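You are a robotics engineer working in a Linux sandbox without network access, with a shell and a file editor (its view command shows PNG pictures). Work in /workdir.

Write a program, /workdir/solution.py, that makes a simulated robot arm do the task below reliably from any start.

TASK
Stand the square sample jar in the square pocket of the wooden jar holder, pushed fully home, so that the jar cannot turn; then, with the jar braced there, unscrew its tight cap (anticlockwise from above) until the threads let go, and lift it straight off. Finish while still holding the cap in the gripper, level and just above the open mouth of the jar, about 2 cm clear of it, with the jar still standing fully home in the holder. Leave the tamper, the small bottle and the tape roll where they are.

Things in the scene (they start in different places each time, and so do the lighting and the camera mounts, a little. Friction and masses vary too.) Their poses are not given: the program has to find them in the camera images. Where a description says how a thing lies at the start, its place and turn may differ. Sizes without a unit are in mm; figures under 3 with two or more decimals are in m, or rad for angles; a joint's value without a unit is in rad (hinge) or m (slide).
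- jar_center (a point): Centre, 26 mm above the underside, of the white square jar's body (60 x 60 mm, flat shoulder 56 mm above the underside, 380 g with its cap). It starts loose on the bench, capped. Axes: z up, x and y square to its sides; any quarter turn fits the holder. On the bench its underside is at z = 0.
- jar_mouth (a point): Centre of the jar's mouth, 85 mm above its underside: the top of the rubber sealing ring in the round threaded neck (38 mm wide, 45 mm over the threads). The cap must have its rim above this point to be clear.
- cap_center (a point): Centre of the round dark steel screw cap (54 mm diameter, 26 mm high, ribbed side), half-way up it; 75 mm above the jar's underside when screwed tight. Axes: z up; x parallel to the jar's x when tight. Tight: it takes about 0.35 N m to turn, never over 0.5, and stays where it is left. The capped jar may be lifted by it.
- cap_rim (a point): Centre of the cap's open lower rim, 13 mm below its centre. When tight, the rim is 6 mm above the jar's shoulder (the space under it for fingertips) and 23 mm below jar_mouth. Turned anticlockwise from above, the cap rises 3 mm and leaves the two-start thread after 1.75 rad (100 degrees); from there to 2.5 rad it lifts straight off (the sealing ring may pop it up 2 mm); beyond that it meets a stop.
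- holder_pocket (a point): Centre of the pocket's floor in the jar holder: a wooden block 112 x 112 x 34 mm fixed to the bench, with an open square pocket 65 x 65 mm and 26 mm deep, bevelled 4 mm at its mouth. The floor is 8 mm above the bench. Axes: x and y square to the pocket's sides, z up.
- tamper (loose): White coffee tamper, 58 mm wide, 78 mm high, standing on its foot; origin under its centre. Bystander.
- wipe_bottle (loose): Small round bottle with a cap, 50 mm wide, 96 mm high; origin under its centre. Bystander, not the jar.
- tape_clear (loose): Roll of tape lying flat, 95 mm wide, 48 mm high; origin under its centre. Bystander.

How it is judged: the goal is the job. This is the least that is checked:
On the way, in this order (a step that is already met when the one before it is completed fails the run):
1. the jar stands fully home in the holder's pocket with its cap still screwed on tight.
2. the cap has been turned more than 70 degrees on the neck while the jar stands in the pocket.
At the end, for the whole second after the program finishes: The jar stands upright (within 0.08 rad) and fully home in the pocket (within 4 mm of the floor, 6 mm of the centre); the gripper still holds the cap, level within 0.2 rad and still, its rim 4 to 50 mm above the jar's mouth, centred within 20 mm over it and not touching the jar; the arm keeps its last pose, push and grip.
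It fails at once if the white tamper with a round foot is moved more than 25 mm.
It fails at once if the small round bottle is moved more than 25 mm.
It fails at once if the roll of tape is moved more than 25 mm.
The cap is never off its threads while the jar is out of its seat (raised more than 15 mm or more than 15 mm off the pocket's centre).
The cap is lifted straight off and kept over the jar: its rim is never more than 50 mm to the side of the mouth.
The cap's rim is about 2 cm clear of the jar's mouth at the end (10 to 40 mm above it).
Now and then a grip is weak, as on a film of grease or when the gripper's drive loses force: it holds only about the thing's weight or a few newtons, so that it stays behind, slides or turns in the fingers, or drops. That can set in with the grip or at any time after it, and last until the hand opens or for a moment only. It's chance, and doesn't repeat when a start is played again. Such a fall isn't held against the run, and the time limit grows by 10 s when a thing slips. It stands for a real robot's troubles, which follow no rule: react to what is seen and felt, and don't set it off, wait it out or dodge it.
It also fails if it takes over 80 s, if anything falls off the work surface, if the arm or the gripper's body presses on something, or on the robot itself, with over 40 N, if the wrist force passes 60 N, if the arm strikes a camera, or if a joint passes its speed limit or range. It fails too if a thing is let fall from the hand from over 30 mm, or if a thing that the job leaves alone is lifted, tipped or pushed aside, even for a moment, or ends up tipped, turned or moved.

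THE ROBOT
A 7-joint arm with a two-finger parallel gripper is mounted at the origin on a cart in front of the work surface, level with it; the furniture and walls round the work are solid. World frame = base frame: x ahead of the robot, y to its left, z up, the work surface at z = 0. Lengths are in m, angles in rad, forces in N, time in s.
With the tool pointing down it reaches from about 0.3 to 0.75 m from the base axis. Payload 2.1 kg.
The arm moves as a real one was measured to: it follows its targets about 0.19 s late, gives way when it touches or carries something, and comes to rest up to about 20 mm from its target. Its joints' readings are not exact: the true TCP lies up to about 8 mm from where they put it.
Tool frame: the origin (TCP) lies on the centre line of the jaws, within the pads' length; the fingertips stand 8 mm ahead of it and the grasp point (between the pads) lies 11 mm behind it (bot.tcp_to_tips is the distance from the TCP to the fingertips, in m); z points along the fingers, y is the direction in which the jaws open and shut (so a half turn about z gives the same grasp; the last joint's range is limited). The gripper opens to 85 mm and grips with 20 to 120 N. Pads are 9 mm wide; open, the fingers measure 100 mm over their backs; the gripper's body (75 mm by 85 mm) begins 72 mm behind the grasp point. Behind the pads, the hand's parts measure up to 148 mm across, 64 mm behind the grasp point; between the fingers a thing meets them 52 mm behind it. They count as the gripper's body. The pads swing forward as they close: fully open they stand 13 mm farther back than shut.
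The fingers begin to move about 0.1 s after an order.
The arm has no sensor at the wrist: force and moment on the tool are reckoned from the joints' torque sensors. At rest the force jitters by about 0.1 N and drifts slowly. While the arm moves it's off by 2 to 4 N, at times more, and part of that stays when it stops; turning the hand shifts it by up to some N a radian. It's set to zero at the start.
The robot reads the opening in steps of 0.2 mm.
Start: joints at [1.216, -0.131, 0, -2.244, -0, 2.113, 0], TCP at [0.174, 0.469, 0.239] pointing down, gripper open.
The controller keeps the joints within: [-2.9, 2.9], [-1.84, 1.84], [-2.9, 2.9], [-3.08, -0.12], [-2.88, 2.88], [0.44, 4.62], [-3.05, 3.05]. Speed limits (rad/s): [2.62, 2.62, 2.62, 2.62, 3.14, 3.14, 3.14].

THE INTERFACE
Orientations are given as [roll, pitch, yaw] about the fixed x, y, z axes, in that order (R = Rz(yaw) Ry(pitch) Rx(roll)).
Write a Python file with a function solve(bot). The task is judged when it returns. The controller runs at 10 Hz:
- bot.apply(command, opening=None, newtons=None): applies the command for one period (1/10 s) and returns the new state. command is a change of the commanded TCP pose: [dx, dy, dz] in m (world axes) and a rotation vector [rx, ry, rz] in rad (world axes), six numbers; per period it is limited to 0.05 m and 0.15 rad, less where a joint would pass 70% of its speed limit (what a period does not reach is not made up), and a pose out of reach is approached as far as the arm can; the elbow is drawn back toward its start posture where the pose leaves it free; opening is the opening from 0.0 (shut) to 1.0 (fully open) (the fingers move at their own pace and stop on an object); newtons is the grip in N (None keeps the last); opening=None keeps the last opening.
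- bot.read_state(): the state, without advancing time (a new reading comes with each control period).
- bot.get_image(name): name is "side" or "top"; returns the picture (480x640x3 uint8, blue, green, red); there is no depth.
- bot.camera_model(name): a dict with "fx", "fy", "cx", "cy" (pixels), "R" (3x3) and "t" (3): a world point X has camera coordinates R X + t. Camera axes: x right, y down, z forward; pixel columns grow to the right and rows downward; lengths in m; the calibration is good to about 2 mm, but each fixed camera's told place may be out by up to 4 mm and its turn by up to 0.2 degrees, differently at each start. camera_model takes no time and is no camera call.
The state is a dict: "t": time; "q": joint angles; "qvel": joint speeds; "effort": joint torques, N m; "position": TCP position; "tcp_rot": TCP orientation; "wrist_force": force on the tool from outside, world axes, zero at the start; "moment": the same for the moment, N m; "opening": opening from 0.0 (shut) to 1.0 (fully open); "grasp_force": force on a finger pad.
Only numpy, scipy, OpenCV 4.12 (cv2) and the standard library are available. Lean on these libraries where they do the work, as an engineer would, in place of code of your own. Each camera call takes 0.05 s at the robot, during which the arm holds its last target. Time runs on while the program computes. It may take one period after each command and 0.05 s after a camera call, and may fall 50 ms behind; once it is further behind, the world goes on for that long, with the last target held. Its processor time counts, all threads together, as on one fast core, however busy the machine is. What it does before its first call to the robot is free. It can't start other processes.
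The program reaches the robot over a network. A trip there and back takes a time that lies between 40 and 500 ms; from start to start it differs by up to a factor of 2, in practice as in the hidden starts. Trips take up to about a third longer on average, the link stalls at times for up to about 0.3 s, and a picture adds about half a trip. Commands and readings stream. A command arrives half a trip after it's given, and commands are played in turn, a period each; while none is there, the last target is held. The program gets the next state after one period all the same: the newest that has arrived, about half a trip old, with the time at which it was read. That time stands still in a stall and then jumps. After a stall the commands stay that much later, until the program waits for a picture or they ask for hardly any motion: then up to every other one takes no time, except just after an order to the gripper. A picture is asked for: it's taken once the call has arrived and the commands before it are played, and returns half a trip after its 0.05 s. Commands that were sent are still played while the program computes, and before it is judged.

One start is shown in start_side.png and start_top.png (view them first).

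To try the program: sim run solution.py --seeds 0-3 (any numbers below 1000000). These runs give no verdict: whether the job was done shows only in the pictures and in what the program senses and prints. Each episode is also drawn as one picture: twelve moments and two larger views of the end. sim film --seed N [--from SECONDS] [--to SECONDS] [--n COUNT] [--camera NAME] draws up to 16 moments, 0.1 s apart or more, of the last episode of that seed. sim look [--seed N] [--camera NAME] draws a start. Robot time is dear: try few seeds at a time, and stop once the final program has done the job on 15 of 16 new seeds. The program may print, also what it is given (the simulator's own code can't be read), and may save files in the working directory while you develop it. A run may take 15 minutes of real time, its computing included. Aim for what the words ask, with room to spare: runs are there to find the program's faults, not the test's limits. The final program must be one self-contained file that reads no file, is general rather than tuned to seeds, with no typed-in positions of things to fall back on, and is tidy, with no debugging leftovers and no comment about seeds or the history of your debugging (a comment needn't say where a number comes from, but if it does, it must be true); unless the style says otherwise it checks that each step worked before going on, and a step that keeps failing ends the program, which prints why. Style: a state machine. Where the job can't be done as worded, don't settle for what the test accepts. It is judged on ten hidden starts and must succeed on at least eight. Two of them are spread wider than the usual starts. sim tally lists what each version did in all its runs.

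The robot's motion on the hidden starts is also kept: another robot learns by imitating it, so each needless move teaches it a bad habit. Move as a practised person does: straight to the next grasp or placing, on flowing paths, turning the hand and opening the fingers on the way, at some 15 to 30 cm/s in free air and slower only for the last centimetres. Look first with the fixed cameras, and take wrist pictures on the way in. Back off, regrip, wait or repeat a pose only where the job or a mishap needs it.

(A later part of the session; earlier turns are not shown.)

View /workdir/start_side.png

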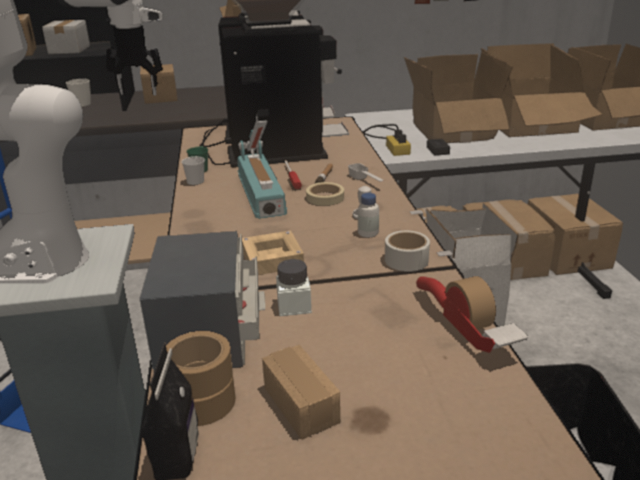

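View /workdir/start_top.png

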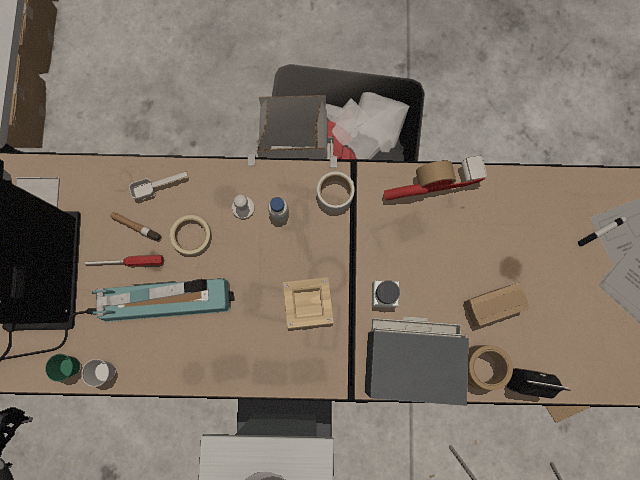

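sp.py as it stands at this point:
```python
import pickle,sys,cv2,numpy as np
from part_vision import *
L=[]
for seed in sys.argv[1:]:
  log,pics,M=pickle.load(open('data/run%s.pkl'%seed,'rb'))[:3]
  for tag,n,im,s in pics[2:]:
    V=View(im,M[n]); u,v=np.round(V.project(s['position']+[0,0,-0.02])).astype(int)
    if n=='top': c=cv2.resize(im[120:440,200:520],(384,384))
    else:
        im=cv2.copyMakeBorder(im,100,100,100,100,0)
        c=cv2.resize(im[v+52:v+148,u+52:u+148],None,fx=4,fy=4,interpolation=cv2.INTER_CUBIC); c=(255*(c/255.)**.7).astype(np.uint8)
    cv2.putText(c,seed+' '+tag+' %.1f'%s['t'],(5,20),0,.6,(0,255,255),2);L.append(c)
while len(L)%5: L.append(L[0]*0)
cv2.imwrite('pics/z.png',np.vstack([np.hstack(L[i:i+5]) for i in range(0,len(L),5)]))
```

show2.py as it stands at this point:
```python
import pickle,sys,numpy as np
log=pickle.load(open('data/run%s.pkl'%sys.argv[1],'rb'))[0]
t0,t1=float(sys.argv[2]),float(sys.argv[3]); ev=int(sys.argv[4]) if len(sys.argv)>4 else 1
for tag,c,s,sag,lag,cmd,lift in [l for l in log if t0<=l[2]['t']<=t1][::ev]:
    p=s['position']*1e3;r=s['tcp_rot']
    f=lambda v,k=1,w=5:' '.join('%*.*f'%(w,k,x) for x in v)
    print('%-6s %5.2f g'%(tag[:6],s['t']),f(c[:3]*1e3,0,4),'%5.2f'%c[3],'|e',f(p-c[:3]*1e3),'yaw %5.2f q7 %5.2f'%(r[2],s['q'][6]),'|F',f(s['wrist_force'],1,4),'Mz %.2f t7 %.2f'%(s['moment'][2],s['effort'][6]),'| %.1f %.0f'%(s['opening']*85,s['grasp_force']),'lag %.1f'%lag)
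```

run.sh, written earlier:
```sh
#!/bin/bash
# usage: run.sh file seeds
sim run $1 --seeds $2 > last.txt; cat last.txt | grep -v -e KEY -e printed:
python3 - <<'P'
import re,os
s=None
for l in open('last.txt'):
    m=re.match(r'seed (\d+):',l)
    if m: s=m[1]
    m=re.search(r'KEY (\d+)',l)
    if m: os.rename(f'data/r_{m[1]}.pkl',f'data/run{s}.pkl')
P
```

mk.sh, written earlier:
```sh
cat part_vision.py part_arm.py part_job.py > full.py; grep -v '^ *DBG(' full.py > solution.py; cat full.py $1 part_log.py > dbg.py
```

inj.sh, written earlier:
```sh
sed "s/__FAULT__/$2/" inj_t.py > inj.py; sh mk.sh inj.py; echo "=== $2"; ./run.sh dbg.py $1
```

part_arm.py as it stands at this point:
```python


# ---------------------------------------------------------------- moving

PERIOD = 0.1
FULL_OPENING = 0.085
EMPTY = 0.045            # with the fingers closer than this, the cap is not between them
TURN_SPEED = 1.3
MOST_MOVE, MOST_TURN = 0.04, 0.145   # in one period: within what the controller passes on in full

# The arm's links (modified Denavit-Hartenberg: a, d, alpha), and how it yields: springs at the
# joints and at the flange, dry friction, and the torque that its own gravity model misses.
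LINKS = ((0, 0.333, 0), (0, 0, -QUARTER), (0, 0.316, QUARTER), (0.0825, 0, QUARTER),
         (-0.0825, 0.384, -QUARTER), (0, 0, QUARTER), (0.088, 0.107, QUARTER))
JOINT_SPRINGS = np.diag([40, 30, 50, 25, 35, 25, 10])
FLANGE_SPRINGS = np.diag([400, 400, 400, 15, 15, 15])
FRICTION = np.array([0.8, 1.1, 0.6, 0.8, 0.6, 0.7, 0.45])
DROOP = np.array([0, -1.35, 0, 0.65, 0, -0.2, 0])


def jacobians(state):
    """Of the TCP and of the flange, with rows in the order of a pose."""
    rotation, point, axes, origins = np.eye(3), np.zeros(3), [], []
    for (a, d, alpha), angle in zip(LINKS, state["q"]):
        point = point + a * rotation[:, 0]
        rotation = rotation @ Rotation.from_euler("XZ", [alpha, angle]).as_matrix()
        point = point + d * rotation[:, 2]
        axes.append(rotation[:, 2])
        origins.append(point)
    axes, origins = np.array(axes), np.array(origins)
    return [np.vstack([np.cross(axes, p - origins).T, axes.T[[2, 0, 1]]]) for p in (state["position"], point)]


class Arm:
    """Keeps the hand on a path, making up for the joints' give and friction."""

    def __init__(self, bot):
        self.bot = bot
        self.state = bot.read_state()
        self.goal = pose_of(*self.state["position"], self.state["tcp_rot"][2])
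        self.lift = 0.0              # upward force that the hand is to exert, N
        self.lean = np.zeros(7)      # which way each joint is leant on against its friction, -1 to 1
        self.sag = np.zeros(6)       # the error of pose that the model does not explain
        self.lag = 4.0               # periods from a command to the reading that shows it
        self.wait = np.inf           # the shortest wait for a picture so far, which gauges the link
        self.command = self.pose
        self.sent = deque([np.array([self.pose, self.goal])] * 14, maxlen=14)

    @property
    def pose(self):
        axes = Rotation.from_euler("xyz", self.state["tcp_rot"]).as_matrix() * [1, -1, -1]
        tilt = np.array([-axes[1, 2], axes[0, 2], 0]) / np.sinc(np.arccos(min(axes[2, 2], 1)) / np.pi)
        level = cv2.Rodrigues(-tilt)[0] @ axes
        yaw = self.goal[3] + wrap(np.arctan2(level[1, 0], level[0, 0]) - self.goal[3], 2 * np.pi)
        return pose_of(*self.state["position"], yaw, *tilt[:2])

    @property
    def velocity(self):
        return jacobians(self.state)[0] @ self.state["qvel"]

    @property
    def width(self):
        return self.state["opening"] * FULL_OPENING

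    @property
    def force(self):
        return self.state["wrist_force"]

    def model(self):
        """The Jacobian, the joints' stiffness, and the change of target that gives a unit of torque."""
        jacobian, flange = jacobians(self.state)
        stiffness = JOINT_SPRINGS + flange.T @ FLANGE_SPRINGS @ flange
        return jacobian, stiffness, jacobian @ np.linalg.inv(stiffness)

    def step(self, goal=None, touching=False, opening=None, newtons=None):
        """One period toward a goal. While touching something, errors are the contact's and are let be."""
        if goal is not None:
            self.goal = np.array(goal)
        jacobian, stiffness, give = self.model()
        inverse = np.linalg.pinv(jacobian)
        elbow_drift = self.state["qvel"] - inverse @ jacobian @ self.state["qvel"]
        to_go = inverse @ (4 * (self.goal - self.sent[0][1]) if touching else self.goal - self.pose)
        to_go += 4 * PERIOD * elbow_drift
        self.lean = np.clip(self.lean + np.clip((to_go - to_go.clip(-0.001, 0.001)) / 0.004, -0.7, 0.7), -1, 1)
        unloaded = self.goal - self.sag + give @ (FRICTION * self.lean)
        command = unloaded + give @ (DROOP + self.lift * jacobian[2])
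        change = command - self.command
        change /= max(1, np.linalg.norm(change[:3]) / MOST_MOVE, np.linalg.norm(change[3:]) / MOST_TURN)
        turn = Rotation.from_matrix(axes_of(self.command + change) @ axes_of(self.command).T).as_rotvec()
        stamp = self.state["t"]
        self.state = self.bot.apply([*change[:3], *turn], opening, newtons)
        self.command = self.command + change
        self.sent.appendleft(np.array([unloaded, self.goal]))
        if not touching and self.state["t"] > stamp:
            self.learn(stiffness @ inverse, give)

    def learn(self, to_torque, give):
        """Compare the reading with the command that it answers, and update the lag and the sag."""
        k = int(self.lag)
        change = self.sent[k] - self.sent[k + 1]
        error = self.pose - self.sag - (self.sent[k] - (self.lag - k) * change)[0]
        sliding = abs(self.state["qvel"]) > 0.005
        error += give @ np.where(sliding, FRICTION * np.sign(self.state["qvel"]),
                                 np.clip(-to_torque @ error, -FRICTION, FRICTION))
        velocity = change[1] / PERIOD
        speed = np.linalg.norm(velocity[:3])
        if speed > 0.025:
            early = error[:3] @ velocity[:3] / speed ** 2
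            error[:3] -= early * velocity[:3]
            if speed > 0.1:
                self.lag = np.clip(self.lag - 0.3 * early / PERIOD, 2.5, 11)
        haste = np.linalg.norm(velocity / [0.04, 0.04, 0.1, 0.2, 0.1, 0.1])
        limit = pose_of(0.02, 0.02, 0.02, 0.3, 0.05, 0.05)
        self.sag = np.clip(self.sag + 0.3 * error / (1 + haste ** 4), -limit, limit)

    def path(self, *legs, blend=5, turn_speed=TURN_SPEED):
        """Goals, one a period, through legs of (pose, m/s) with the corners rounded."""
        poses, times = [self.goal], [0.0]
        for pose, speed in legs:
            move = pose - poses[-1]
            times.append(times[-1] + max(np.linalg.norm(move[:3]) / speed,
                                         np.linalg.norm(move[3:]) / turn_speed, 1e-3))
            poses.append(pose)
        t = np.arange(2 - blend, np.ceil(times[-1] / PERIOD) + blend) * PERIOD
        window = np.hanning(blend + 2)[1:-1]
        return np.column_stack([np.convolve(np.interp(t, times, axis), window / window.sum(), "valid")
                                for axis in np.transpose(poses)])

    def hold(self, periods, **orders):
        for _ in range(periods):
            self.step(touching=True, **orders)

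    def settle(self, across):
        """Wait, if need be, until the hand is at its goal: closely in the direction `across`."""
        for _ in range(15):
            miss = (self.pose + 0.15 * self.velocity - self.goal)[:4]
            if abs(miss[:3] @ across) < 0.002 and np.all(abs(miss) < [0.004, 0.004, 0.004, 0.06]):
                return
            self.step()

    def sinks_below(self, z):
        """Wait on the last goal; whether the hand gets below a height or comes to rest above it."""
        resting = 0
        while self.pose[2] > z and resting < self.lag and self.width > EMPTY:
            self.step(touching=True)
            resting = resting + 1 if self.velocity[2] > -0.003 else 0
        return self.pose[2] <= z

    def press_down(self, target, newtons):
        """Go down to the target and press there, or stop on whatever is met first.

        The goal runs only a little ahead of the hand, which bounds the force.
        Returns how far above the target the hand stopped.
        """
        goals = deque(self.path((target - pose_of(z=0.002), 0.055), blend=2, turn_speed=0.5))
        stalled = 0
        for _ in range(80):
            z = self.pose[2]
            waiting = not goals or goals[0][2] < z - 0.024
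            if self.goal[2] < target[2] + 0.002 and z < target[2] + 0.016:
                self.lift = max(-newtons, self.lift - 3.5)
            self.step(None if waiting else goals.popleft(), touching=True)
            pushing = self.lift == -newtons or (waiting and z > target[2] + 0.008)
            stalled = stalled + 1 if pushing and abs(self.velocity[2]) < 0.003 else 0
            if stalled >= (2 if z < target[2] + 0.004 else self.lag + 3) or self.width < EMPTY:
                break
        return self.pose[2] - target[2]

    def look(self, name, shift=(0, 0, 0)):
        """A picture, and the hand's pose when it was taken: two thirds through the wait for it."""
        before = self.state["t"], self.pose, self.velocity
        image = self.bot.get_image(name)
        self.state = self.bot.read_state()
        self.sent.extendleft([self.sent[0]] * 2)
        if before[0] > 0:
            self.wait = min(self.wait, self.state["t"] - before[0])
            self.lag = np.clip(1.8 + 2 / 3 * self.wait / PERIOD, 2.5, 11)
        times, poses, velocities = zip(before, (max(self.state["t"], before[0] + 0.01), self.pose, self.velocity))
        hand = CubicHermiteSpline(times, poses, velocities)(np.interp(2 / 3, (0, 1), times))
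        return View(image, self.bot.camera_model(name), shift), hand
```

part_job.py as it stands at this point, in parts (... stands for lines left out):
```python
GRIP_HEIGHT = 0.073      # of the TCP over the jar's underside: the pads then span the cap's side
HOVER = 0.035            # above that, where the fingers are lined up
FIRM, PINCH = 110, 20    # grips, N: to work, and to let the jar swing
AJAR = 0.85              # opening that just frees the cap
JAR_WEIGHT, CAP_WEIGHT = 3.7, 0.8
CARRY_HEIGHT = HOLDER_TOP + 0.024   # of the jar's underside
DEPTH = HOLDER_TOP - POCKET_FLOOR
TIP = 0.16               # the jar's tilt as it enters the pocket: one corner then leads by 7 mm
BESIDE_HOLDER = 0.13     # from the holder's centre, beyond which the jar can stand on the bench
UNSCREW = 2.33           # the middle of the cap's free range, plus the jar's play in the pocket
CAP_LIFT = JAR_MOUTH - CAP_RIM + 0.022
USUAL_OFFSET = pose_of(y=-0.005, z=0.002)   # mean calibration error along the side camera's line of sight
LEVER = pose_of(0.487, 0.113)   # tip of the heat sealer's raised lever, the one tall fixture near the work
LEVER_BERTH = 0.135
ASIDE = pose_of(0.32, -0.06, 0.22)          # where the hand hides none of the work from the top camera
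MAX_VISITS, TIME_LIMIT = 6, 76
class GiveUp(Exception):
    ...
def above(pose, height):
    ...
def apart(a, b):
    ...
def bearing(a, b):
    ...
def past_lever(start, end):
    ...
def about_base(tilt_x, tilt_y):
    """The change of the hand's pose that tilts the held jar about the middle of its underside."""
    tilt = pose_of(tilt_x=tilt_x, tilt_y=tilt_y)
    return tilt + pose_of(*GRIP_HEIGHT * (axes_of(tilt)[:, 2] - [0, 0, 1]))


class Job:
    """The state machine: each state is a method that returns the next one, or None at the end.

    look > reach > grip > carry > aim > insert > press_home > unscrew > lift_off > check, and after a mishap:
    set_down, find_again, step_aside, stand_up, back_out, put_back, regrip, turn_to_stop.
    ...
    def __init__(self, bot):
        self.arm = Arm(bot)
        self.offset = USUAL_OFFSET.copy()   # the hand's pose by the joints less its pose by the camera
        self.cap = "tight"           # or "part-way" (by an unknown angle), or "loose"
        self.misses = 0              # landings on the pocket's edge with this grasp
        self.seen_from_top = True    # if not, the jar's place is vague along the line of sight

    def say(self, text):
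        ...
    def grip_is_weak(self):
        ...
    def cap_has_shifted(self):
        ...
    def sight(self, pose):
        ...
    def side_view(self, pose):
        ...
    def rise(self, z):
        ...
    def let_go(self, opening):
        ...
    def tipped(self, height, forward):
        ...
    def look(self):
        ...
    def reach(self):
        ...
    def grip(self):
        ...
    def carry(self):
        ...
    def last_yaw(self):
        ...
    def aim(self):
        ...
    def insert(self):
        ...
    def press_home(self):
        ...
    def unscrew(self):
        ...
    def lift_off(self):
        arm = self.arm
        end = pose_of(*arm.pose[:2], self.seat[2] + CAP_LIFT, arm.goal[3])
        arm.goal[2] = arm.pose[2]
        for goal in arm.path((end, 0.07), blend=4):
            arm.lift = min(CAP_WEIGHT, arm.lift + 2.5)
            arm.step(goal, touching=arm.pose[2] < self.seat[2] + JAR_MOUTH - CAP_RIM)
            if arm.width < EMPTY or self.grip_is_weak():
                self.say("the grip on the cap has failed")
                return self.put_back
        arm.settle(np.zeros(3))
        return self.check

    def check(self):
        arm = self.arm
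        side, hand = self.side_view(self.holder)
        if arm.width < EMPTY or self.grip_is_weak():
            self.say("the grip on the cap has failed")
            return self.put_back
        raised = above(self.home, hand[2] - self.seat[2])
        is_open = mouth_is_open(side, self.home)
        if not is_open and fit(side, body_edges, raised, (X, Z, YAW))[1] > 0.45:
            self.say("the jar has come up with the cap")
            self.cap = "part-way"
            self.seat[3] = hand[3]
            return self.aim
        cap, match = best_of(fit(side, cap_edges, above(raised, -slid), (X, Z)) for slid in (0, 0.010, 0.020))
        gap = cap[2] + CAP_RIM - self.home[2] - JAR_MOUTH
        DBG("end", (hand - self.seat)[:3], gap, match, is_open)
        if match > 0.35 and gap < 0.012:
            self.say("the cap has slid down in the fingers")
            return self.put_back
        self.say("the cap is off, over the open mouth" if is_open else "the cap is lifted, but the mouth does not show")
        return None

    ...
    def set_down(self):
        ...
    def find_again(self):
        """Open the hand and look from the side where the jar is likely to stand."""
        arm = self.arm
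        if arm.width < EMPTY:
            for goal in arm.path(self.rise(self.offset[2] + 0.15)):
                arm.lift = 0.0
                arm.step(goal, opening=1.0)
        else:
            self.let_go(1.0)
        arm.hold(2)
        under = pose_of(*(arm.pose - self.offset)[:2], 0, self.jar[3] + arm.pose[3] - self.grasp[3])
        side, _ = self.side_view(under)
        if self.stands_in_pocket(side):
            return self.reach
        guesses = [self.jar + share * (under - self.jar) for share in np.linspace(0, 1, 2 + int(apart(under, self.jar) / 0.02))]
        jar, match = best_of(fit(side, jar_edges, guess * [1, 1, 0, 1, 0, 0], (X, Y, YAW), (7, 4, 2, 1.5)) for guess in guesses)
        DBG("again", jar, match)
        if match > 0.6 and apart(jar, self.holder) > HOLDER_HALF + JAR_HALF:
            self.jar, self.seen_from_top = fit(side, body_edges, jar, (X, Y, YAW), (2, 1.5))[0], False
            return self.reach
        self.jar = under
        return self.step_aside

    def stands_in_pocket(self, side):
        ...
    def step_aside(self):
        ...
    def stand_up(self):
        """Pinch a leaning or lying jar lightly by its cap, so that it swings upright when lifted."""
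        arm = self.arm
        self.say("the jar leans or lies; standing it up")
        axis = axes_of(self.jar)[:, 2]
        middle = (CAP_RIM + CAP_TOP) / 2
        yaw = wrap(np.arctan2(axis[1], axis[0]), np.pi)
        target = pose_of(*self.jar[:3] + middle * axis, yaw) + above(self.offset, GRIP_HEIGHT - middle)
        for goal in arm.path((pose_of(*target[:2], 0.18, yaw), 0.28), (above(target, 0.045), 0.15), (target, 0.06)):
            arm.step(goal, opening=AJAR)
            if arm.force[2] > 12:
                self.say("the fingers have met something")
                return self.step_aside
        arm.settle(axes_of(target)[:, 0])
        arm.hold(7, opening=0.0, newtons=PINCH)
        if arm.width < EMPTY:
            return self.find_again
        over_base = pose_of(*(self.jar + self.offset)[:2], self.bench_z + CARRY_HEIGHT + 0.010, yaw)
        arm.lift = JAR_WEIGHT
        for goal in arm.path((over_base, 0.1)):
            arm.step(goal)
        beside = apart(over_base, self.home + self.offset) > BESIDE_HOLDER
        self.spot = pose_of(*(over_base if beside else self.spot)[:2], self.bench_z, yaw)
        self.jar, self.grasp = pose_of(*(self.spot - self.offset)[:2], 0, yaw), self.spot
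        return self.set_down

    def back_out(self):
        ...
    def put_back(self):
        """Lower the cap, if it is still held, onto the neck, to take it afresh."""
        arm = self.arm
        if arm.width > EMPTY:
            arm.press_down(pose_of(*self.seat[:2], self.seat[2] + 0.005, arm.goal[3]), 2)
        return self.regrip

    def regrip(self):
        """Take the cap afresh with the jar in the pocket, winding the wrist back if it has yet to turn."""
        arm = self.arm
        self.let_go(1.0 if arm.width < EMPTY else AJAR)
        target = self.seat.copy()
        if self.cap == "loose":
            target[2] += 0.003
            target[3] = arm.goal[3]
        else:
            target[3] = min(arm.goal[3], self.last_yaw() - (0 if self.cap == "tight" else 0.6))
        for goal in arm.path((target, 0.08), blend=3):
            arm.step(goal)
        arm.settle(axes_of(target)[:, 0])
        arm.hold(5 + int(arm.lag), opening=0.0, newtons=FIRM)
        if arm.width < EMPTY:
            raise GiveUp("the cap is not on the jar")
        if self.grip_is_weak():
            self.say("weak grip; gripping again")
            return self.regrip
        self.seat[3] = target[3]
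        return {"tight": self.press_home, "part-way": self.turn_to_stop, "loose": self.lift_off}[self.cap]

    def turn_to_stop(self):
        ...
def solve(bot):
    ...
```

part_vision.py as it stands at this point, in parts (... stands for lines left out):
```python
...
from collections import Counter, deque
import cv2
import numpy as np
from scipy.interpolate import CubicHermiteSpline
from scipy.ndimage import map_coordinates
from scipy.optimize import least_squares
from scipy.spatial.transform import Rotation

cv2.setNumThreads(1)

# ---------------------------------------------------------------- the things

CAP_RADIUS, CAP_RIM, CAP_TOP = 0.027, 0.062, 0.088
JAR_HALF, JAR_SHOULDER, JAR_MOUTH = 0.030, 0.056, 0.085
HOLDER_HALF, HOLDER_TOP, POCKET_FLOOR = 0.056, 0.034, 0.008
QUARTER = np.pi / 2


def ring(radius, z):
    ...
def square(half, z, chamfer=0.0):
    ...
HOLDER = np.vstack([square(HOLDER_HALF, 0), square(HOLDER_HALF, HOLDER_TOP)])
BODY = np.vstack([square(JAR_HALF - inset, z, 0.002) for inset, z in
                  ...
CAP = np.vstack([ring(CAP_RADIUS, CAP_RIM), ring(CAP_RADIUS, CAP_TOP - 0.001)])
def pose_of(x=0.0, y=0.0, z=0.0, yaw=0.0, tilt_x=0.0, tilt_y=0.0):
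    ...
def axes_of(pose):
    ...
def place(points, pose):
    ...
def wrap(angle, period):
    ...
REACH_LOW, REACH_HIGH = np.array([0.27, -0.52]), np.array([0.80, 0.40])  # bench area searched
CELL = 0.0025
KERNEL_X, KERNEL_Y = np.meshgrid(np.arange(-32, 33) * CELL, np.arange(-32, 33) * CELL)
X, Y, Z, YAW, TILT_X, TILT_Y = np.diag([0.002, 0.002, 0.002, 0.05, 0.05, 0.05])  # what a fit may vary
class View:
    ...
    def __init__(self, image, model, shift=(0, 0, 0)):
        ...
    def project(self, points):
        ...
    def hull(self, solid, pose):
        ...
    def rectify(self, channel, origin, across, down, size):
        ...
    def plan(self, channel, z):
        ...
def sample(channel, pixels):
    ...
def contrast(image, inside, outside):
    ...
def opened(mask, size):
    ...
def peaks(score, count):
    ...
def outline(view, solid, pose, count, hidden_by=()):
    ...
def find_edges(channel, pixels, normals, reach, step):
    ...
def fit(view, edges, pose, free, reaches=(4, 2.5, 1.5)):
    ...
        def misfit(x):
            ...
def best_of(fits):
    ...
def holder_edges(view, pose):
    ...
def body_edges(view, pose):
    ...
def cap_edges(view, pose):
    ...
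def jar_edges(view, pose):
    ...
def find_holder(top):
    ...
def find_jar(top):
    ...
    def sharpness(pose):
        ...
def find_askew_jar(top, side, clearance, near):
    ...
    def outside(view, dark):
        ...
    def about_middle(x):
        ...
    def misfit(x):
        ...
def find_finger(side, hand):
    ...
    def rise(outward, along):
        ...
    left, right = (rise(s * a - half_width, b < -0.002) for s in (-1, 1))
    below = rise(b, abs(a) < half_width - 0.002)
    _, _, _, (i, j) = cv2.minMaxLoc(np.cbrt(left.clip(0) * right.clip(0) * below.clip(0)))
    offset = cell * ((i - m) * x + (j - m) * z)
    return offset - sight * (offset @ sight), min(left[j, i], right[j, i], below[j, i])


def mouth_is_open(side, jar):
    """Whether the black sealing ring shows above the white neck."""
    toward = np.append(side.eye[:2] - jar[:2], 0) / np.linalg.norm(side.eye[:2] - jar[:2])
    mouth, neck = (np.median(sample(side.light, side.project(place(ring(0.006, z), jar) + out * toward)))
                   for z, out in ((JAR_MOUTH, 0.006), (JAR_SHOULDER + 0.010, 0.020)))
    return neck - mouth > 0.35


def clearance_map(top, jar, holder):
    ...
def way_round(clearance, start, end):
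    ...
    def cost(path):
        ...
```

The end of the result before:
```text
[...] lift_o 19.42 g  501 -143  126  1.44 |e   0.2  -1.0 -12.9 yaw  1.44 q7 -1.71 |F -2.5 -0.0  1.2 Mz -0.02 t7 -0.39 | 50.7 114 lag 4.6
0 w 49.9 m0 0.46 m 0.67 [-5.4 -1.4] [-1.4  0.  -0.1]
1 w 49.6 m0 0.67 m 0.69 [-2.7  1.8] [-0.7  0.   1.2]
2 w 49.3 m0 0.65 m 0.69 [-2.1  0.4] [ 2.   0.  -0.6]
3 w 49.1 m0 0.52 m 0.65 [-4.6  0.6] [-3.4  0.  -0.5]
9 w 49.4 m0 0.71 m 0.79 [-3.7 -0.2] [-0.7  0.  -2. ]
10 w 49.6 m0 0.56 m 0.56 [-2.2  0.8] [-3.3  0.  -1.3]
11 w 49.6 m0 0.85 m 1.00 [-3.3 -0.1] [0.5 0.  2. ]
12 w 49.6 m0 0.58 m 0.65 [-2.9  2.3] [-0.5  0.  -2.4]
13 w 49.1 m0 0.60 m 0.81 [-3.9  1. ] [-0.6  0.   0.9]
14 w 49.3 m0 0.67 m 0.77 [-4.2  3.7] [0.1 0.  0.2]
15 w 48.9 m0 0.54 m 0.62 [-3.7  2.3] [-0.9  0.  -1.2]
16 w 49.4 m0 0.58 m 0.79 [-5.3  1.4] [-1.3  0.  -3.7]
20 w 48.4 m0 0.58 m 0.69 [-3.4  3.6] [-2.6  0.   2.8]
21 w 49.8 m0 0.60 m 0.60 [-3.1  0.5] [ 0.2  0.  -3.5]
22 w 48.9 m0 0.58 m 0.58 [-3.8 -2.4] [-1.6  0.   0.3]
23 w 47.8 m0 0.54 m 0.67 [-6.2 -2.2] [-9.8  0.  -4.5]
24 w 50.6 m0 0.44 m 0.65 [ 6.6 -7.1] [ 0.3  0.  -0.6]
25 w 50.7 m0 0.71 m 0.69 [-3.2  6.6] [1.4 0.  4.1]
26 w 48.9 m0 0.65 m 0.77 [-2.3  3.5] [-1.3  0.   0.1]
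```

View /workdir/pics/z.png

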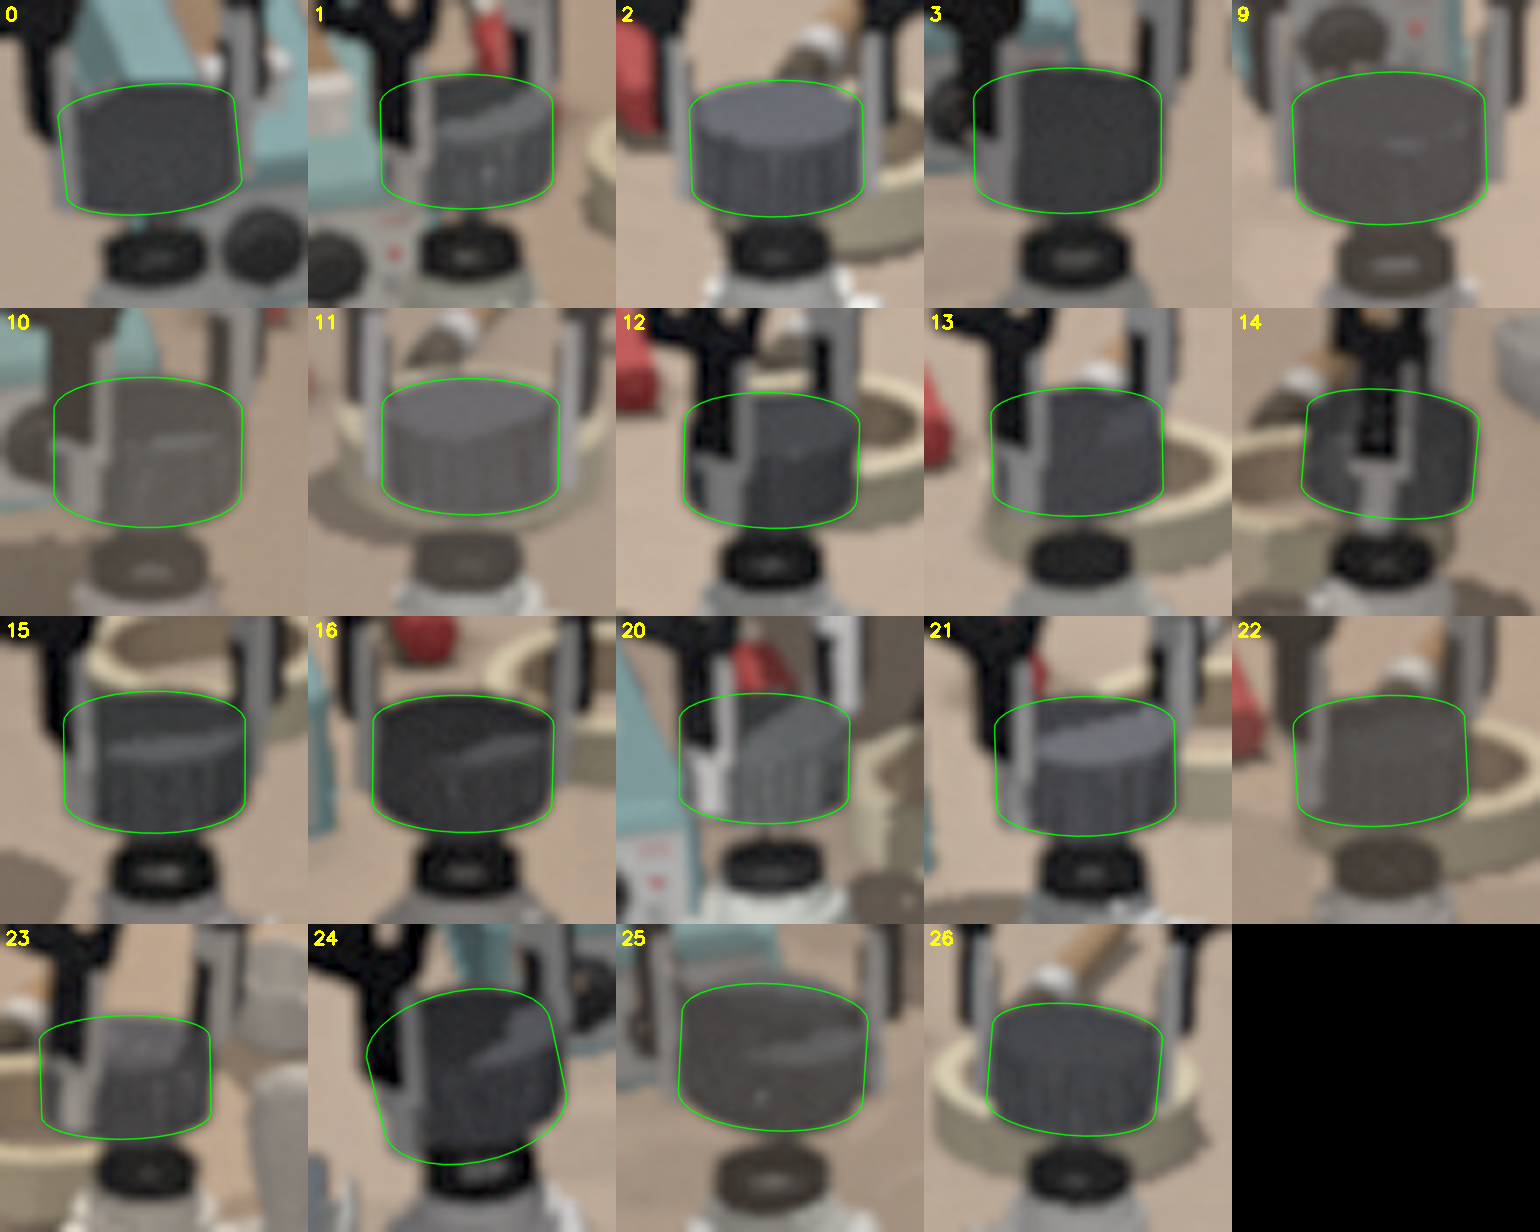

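```bash
cd /workdir && python3 sp.py 24; python3 show2.py 24 11 22 3
```

View /workdir/pics/z.png

```text
insert 11.18 g  435 -136  119 -0.31 |e  -3.0  -0.6   7.3 yaw -0.31 q7  0.18 |F  0.8  2.6 -2.4 Mz -0.41 t7 -0.08 | 48.6 118 lag 4.7
insert 11.47 g  436 -136  109 -0.32 |e  -3.6  -0.6  17.6 yaw -0.31 q7  0.18 |F  0.6  2.3 -2.0 Mz -0.33 t7 -0.19 | 48.6 118 lag 4.7
insert 11.78 g  431 -131  104 -0.32 |e   4.9  -6.1  18.3 yaw -0.31 q7  0.18 |F  0.3  2.0  0.3 Mz -0.27 t7 0.21 | 59.5 0 lag 4.7
insert 12.07 g  431 -131   95 -0.32 |e   7.1  -5.7  19.5 yaw -0.31 q7  0.20 |F  1.8  1.0  1.0 Mz -0.23 t7 0.13 | 59.5 0 lag 4.7
insert 12.36 g  432 -131   92 -0.32 |e   2.5  -0.6  16.5 yaw -0.31 q7  0.21 |F  0.7  0.9  0.6 Mz -0.13 t7 0.30 | 46.1 0 lag 4.7
find_a 12.68 g  432 -131   98 -0.32 |e   8.0   9.8   9.1 yaw -0.30 q7  0.22 |F -0.8  6.4  6.7 Mz 0.05 t7 0.38 | 0.3 3 lag 4.7
find_a 12.98 g  432 -131  134 -0.32 |e   6.2   3.8 -27.4 yaw -0.31 q7  0.22 |F -1.8  0.5  9.6 Mz -0.32 t7 -0.56 | 17.1 5 lag 4.7
find_a 13.28 g  432 -131  148 -0.32 |e  -1.5  -9.1 -40.8 yaw -0.32 q7  0.19 |F  0.6  0.6 -0.4 Mz -0.17 t7 -0.57 | 60.8 0 lag 4.5
reach  14.04 g  432 -131  147 -0.31 |e  -1.3  -6.1  -7.8 yaw -0.32 q7  0.17 |F -0.3  0.1 -0.5 Mz -0.01 t7 -0.36 | 85.1 0 lag 4.7
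reach  14.34 g  437 -137  134 -0.15 |e  -6.4  -0.9   5.1 yaw -0.32 q7  0.17 |F -0.1  0.3 -0.5 Mz -0.04 t7 -0.51 | 85.1 0 lag 4.7
reach  14.65 g  442 -141  116  0.00 |e -15.1   8.6  21.1 yaw -0.24 q7  0.06 |F  0.9  1.3 -1.3 Mz -0.17 t7 -0.81 | 85.1 0 lag 4.7
reach  14.95 g  442 -142  114  0.01 |e  -9.5   2.0  10.0 yaw -0.06 q7 -0.23 |F  0.3  1.9  1.2 Mz -0.36 t7 -0.65 | 85.1 0 lag 4.7
grip   15.68 g  443 -141  103  0.01 |e  -2.8  -1.8   1.7 yaw  0.00 q7 -0.32 |F  0.6  2.6  0.4 Mz -0.39 t7 -0.81 | 85.1 0 lag 4.7
grip   15.98 g  443 -141   86  0.01 |e  -2.9  -1.7  19.4 yaw  0.00 q7 -0.32 |F  0.9  2.2  0.7 Mz -0.34 t7 -0.27 | 85.1 0 lag 4.7
grip   16.29 g  443 -141   79  0.01 |e   0.4  -0.5  15.7 yaw  0.01 q7 -0.32 |F  0.8  0.7 -0.6 Mz -0.11 t7 0.19 | 85.1 0 lag 4.7
grip   16.59 g  443 -141   79  0.01 |e   0.8   1.6  -4.0 yaw  0.00 q7 -0.32 |F -0.2  0.7 -0.8 Mz -0.10 t7 -0.00 | 85.1 0 lag 4.7
grip   16.88 g  443 -141   79  0.01 |e   0.9   1.7  -6.6 yaw  0.00 q7 -0.32 |F -0.5  0.9 -0.4 Mz -0.13 t7 0.02 | 69.1 0 lag 4.7
press_ 17.67 g  444 -140   71  0.00 |e   0.1  -0.1   2.3 yaw  0.00 q7 -0.32 |F -1.1  1.4  1.3 Mz -0.13 t7 0.01 | 50.6 115 lag 4.7
press_ 17.96 g  444 -140   71  0.00 |e   0.1   0.0   2.1 yaw -0.00 q7 -0.32 |F -2.6 -0.4  5.8 Mz -0.07 t7 0.32 | 50.6 116 lag 4.7
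unscre 18.27 g  444 -140   72  0.20 |e  -0.0   0.1   0.7 yaw -0.00 q7 -0.31 |F -3.6  0.6 15.9 Mz -0.16 t7 0.25 | 50.6 119 lag 4.7
unscre 18.56 g  444 -140   72  0.59 |e   0.2  -0.1   0.4 yaw  0.04 q7 -0.36 |F -1.9  3.4 14.4 Mz -0.62 t7 -1.28 | 50.6 118 lag 4.7
unscre 18.86 g  445 -140   72  0.98 |e   0.1  -0.6   0.4 yaw  0.37 q7 -0.68 |F -2.5  1.0 12.8 Mz -0.07 t7 -0.52 | 50.6 117 lag 4.7
unscre 19.17 g  445 -140   73  1.37 |e   0.0  -0.6   0.4 yaw  0.77 q7 -1.09 |F -3.5  1.4 10.7 Mz -0.25 t7 -0.72 | 50.6 116 lag 4.7
unscre 19.47 g  445 -140   73  1.76 |e  -0.4  -0.7   0.2 yaw  1.16 q7 -1.48 |F -5.1  2.1  9.3 Mz -0.51 t7 -1.07 | 50.6 116 lag 4.7
unscre 19.76 g  445 -140   73  2.14 |e  -0.4  -0.7   0.1 yaw  1.53 q7 -1.85 |F -3.6  0.2  9.4 Mz -0.31 t7 -0.90 | 50.6 116 lag 4.7
unscre 20.06 g  445 -140   74  2.33 |e  -0.3  -0.8   0.2 yaw  1.92 q7 -2.24 |F -2.5  0.1  8.8 Mz -0.20 t7 -0.74 | 50.6 116 lag 4.7
lift_o 20.37 g  445 -140   78  2.33 |e  -0.2  -0.7  -4.4 yaw  2.25 q7 -2.57 |F -3.3 -1.4  9.0 Mz -0.44 t7 -0.75 | 50.6 116 lag 4.7
lift_o 20.67 g  444 -140   98  2.33 |e   0.1  -0.5 -23.8 yaw  2.32 q7 -2.63 |F -3.3 -0.7  5.5 Mz -0.29 t7 -0.72 | 50.6 116 lag 4.7
lift_o 20.96 g  444 -141  116  2.33 |e   0.0  -0.2 -33.4 yaw  2.33 q7 -2.64 |F -0.1 -3.0 -2.1 Mz -0.32 t7 -0.77 | 50.6 115 lag 4.7
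lift_o 21.12 g  444 -141  119  2.33 |e  -0.2  -0.4 -27.0 yaw  2.33 q7 -2.64 |F -1.0 -1.2 -3.3 Mz -0.22 t7 -0.63 | 50.6 115 lag 4.7
```

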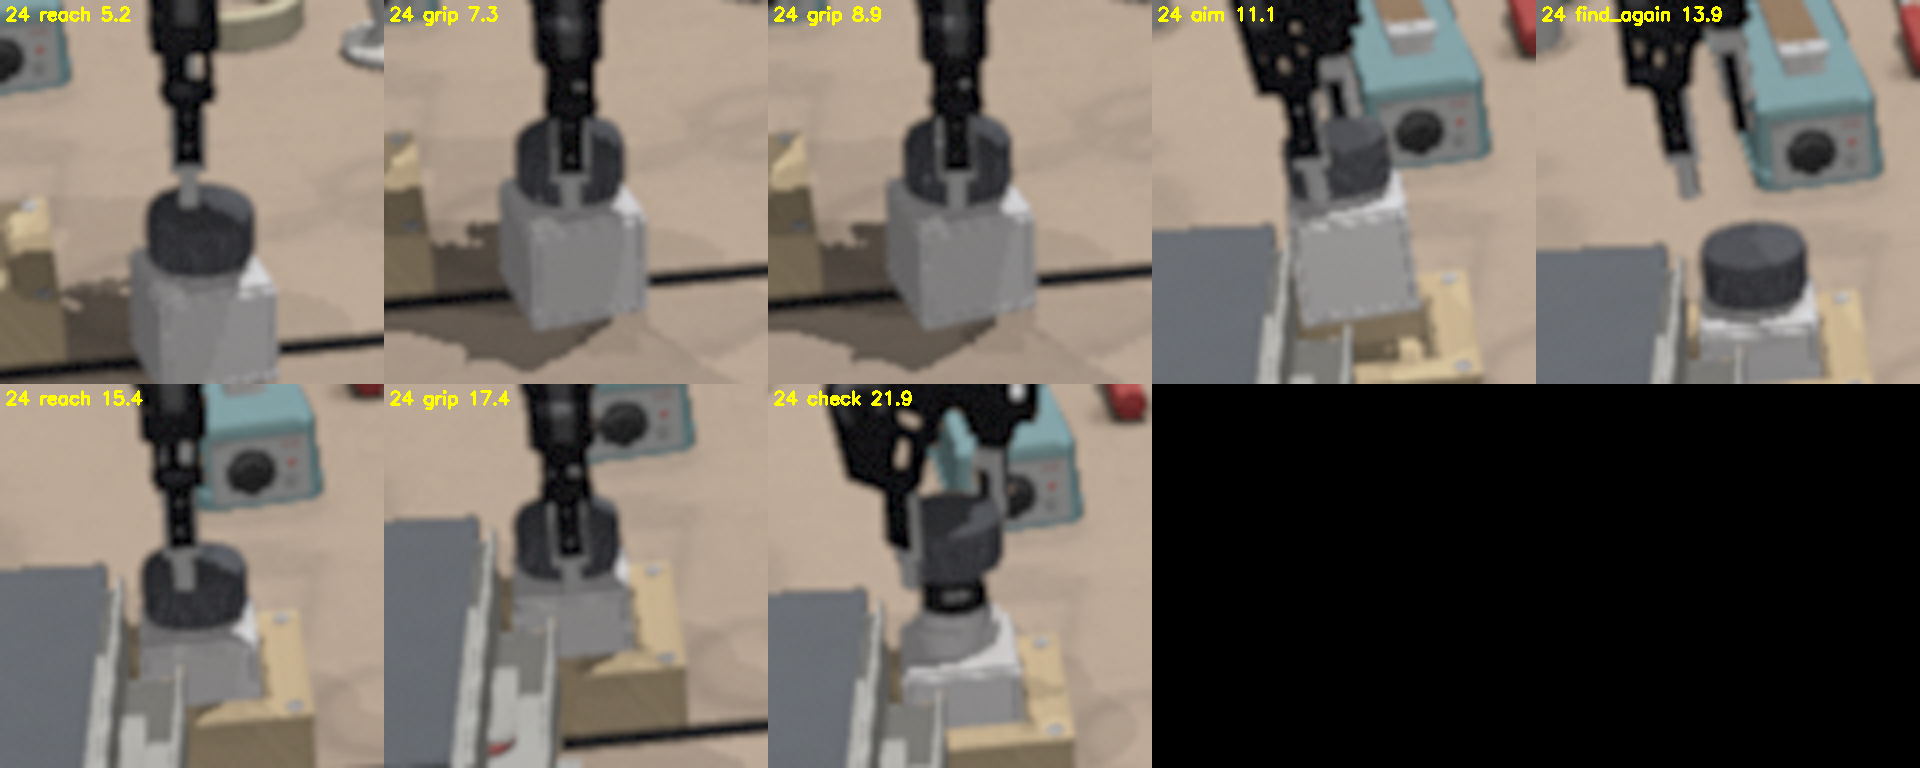

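```bash
cd /workdir && python3 - <<'P'
s=open('part_arm.py').read()
s=s.replace('''        self.wait = np.inf ''','''        self.free = np.inf           # periods since the hand last touched something
        self.wait = np.inf ''')
s=s.replace('''        if not touching and self.state["t"] > stamp:''','''        self.free = 0 if touching else self.free + 1
        if self.free > self.lag and self.state["t"] > stamp:''')
open('part_arm.py','w').write(s)
s=open('part_job.py').read()
s=s.replace('''                arm.lift = 0.0
                arm.step(goal, opening=1.0)''','''                arm.lift = 0.0
                arm.step(goal, touching=True, opening=1.0)''')
s=s.replace('''        end = pose_of(*arm.pose[:2], self.seat[2] + CAP_LIFT, arm.goal[3])
        arm.goal[2] = arm.pose[2]
        for goal in arm.path((end, 0.07), blend=4):''','''        self.on_neck = pose_of(*arm.pose[:2], self.seat[2], arm.goal[3])
        arm.goal[2] = arm.pose[2]
        for goal in arm.path((above(self.on_neck, CAP_LIFT), 0.07), blend=4):''')
s=s.replace('''            arm.press_down(pose_of(*self.seat[:2], self.seat[2] + 0.005, arm.goal[3]), 2)
        return self.regrip''','''            arm.press_down(above(self.on_neck, 0.005), 2)
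        self.cap_retaken = True
        return self.regrip''')
s=s.replace('''        self.seen_from_top = True ''','''        self.cap_retaken = False     # after it was loose, when it may have lain askew on the neck
        self.seen_from_top = True ''')
s=s.replace('''            return self.put_back
        self.say("the cap is off''','''            return self.put_back
        if self.cap_retaken:
            self.cap_tilt = find_cap_tilt(side, cap)
            DBG("tilt", self.cap_tilt)
            if np.linalg.norm(self.cap_tilt) > 0.1:
                return self.level
        self.say("the cap is off''')
s=s.replace('''    def regrip(self):''','''    def level(self):
        arm = self.arm
        self.say("the cap is askew in the fingers; levelling it")
        for goal in arm.path((arm.goal - self.cap_tilt, 0.05), blend=3, turn_speed=0.5):
            arm.step(goal)
        arm.hold(2)
        return self.check

    def regrip(self):''')
s=s.replace("put_back, regrip, turn_to_stop.","put_back, level, regrip, turn_to_stop.")
open('part_job.py','w').write(s)
s=open('part_vision.py').read()
s=s.replace('''def mouth_is_open''','''def find_cap_tilt(side, cap):
    """The tilt of a cap that is held in the air, as a pose; none if its outline is unclear."""
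    about_middle = TILT_X + pose_of(y=0.05 * CAP_MIDDLE), TILT_Y - pose_of(x=0.05 * CAP_MIDDLE)
    cap, match = fit(side, cap_edges, cap, (X, Z, *about_middle), (3, 2, 1.5))
    reading_when_level = -0.06
    return pose_of(tilt_x=cap[4] - reading_when_level, tilt_y=cap[5]) if match > 0.55 else pose_of()


def mouth_is_open''')
s=s.replace("CAP_RADIUS, CAP_RIM, CAP_TOP = 0.027, 0.062, 0.088","CAP_RADIUS, CAP_RIM, CAP_MIDDLE, CAP_TOP = 0.027, 0.062, 0.075, 0.088")
open('part_vision.py','w').write(s)
s=open('part_job.py').read()
s=s.replace('''        middle = (CAP_RIM + CAP_TOP) / 2
''','').replace("+ middle * axis, yaw) + above(self.offset, GRIP_HEIGHT - middle)","+ CAP_MIDDLE * axis, yaw) + above(self.offset, GRIP_HEIGHT - CAP_MIDDLE)")
open('part_job.py','w').write(s)
s=open('part_log.py').read()
s=s.replace("'insert',","'insert','level',")
open('part_log.py','w').write(s)
P
sh inj.sh 27 "('check',-1,None,'none')" >/dev/null 2>&1 < /dev/null & sleep 0; wait; cat last.txt | grep -v KEY
echo "UNSCREW=1.3" > inj.py; sh mk.sh inj.py; ./run.sh dbg.py 28;  sh inj.sh 25 "('lift_off',7,7,'drop')"; python3 sp.py 28 25
```

View /workdir/pics/z.png

```text
seed 27: ran (16.22 s, 0.12 s of it while the program computed)
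  peaks (forces smoothed over 0.04 s; joint_speed as a share of its limit): {'wrist_N': 10.07, 'joint_speed': 0.4}
  printed:
           finger [ 2.8 -0.2  0. ] 0.6912274 [-0.1 -0.3  0.   0.7  0.   0. ]
           grip [-0.5  0.1  0.  -0.5  0.   0. ] 0.9831 along 0.0005 across 0.0005 z 0.0725 w 0.0493 off [-2.8 -4.4  2.   0.   0.   0. ]
           aim [ 1.6 -0.3 -5.3 -0.7 -0.2 -0.6] 0.7664 hand [ 5.2 -3.1 39.8  0.3  6.9  5.4]
           seat [ 3.9 -0.8 -0.2 -0.  -0.4 -0.2] [-2489.4    39.7 10564.6]
           rise 0.0020 0.0020
           end [ 0.2 -3.5 44.5] 0.0185 0.6458 True
     14.8 s  the cap is off, over the open mouth
seed 27 drawn, picture: /workdir/pics/film_58_27.png
1 run
seed 28: ran (26.85 s, 0.11 s of it while the program computed)
  peaks (forces smoothed over 0.04 s; joint_speed as a share of its limit): {'wrist_N': 8.9, 'joint_speed': 0.41}
           finger [-0.1  1.3  2.5] 0.6249541 [ 0.1 -0.2  0.  -0.8  0.   0. ]
           grip [0.5 3.8 0.  0.1 0.  0. ] 0.9123 along -0.0039 across -0.0001 z 0.0719 w 0.0491 off [ -0.6 -10.2  -0.5   0.    0.    0. ]
           aim [ 0.2 -0.  -3.8  1.6  0.2  0.4] 0.6542 hand [ 0.7 -6.2 44.7  0.1  8.5  3.1]
           seat [ 2.2  1.7 -1.4 -0.1 -0.4  0. ] [-1629.1  1936.1  9057. ]
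           rise 0.0017 0.0017
     15.2 s  the jar has come up with the cap
           aim [-0.2  0.  -1.6  5.9 -1.7  1.7] 0.7315 hand [-1.4 -4.  43.5  0.   0.1  0.5]
           seat [ 2.3 -1.1  0.4 -0.1 -0.3 -0.1] [ 1698.    942.4 10634. ]
           end [ 2.4 -3.6 46.9] 0.0251 0.5208 True
     25.4 s  the cap is off, over the open mouth
seed 28 drawn, picture: /workdir/pics/film_59_28.png
1 run
=== ('lift_off',7,7,'drop')
seed 25: ran (22.02 s, 0.12 s of it while the program computed)
  peaks (forces smoothed over 0.04 s; joint_speed as a share of its limit): {'wrist_N': 11.5, 'joint_speed': 0.42}
           finger [-2.9 -0.2 -1.2] 0.4331956 [-0.2 -0.4  0.  -0.2  0.   0. ]
           grip [-0.1  0.4  0.   0.1  0.   0. ] 0.8689 along -0.0007 across -0.0001 z 0.0715 w 0.0491 off [ 2.8 -5.5  3.2  0.   0.   0. ]
           aim [ 0.6 -0.  -2.9 -1.6 -1.2 -0.9] 0.8000 hand [ 4.8 -4.2 44.6  0.3  6.6  6.1]
           seat [ 3.3  0.5 -1.4 -0.1 -0.5 -0. ] [-989.2 1904.8 7150.3]
           rise 0.0021 0.0026
       INJECT on 15.225
     16.1 s  the grip on the cap has failed
           end [ 1.3 -2.  47. ] 0.0269 0.7083 True
           tilt [ 0.   0.   0.   0.  -0.2  0.6]
     20.6 s  the cap is off, over the open mouth
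seed 25 drawn, picture: /workdir/pics/film_60_25.png
1 run
```

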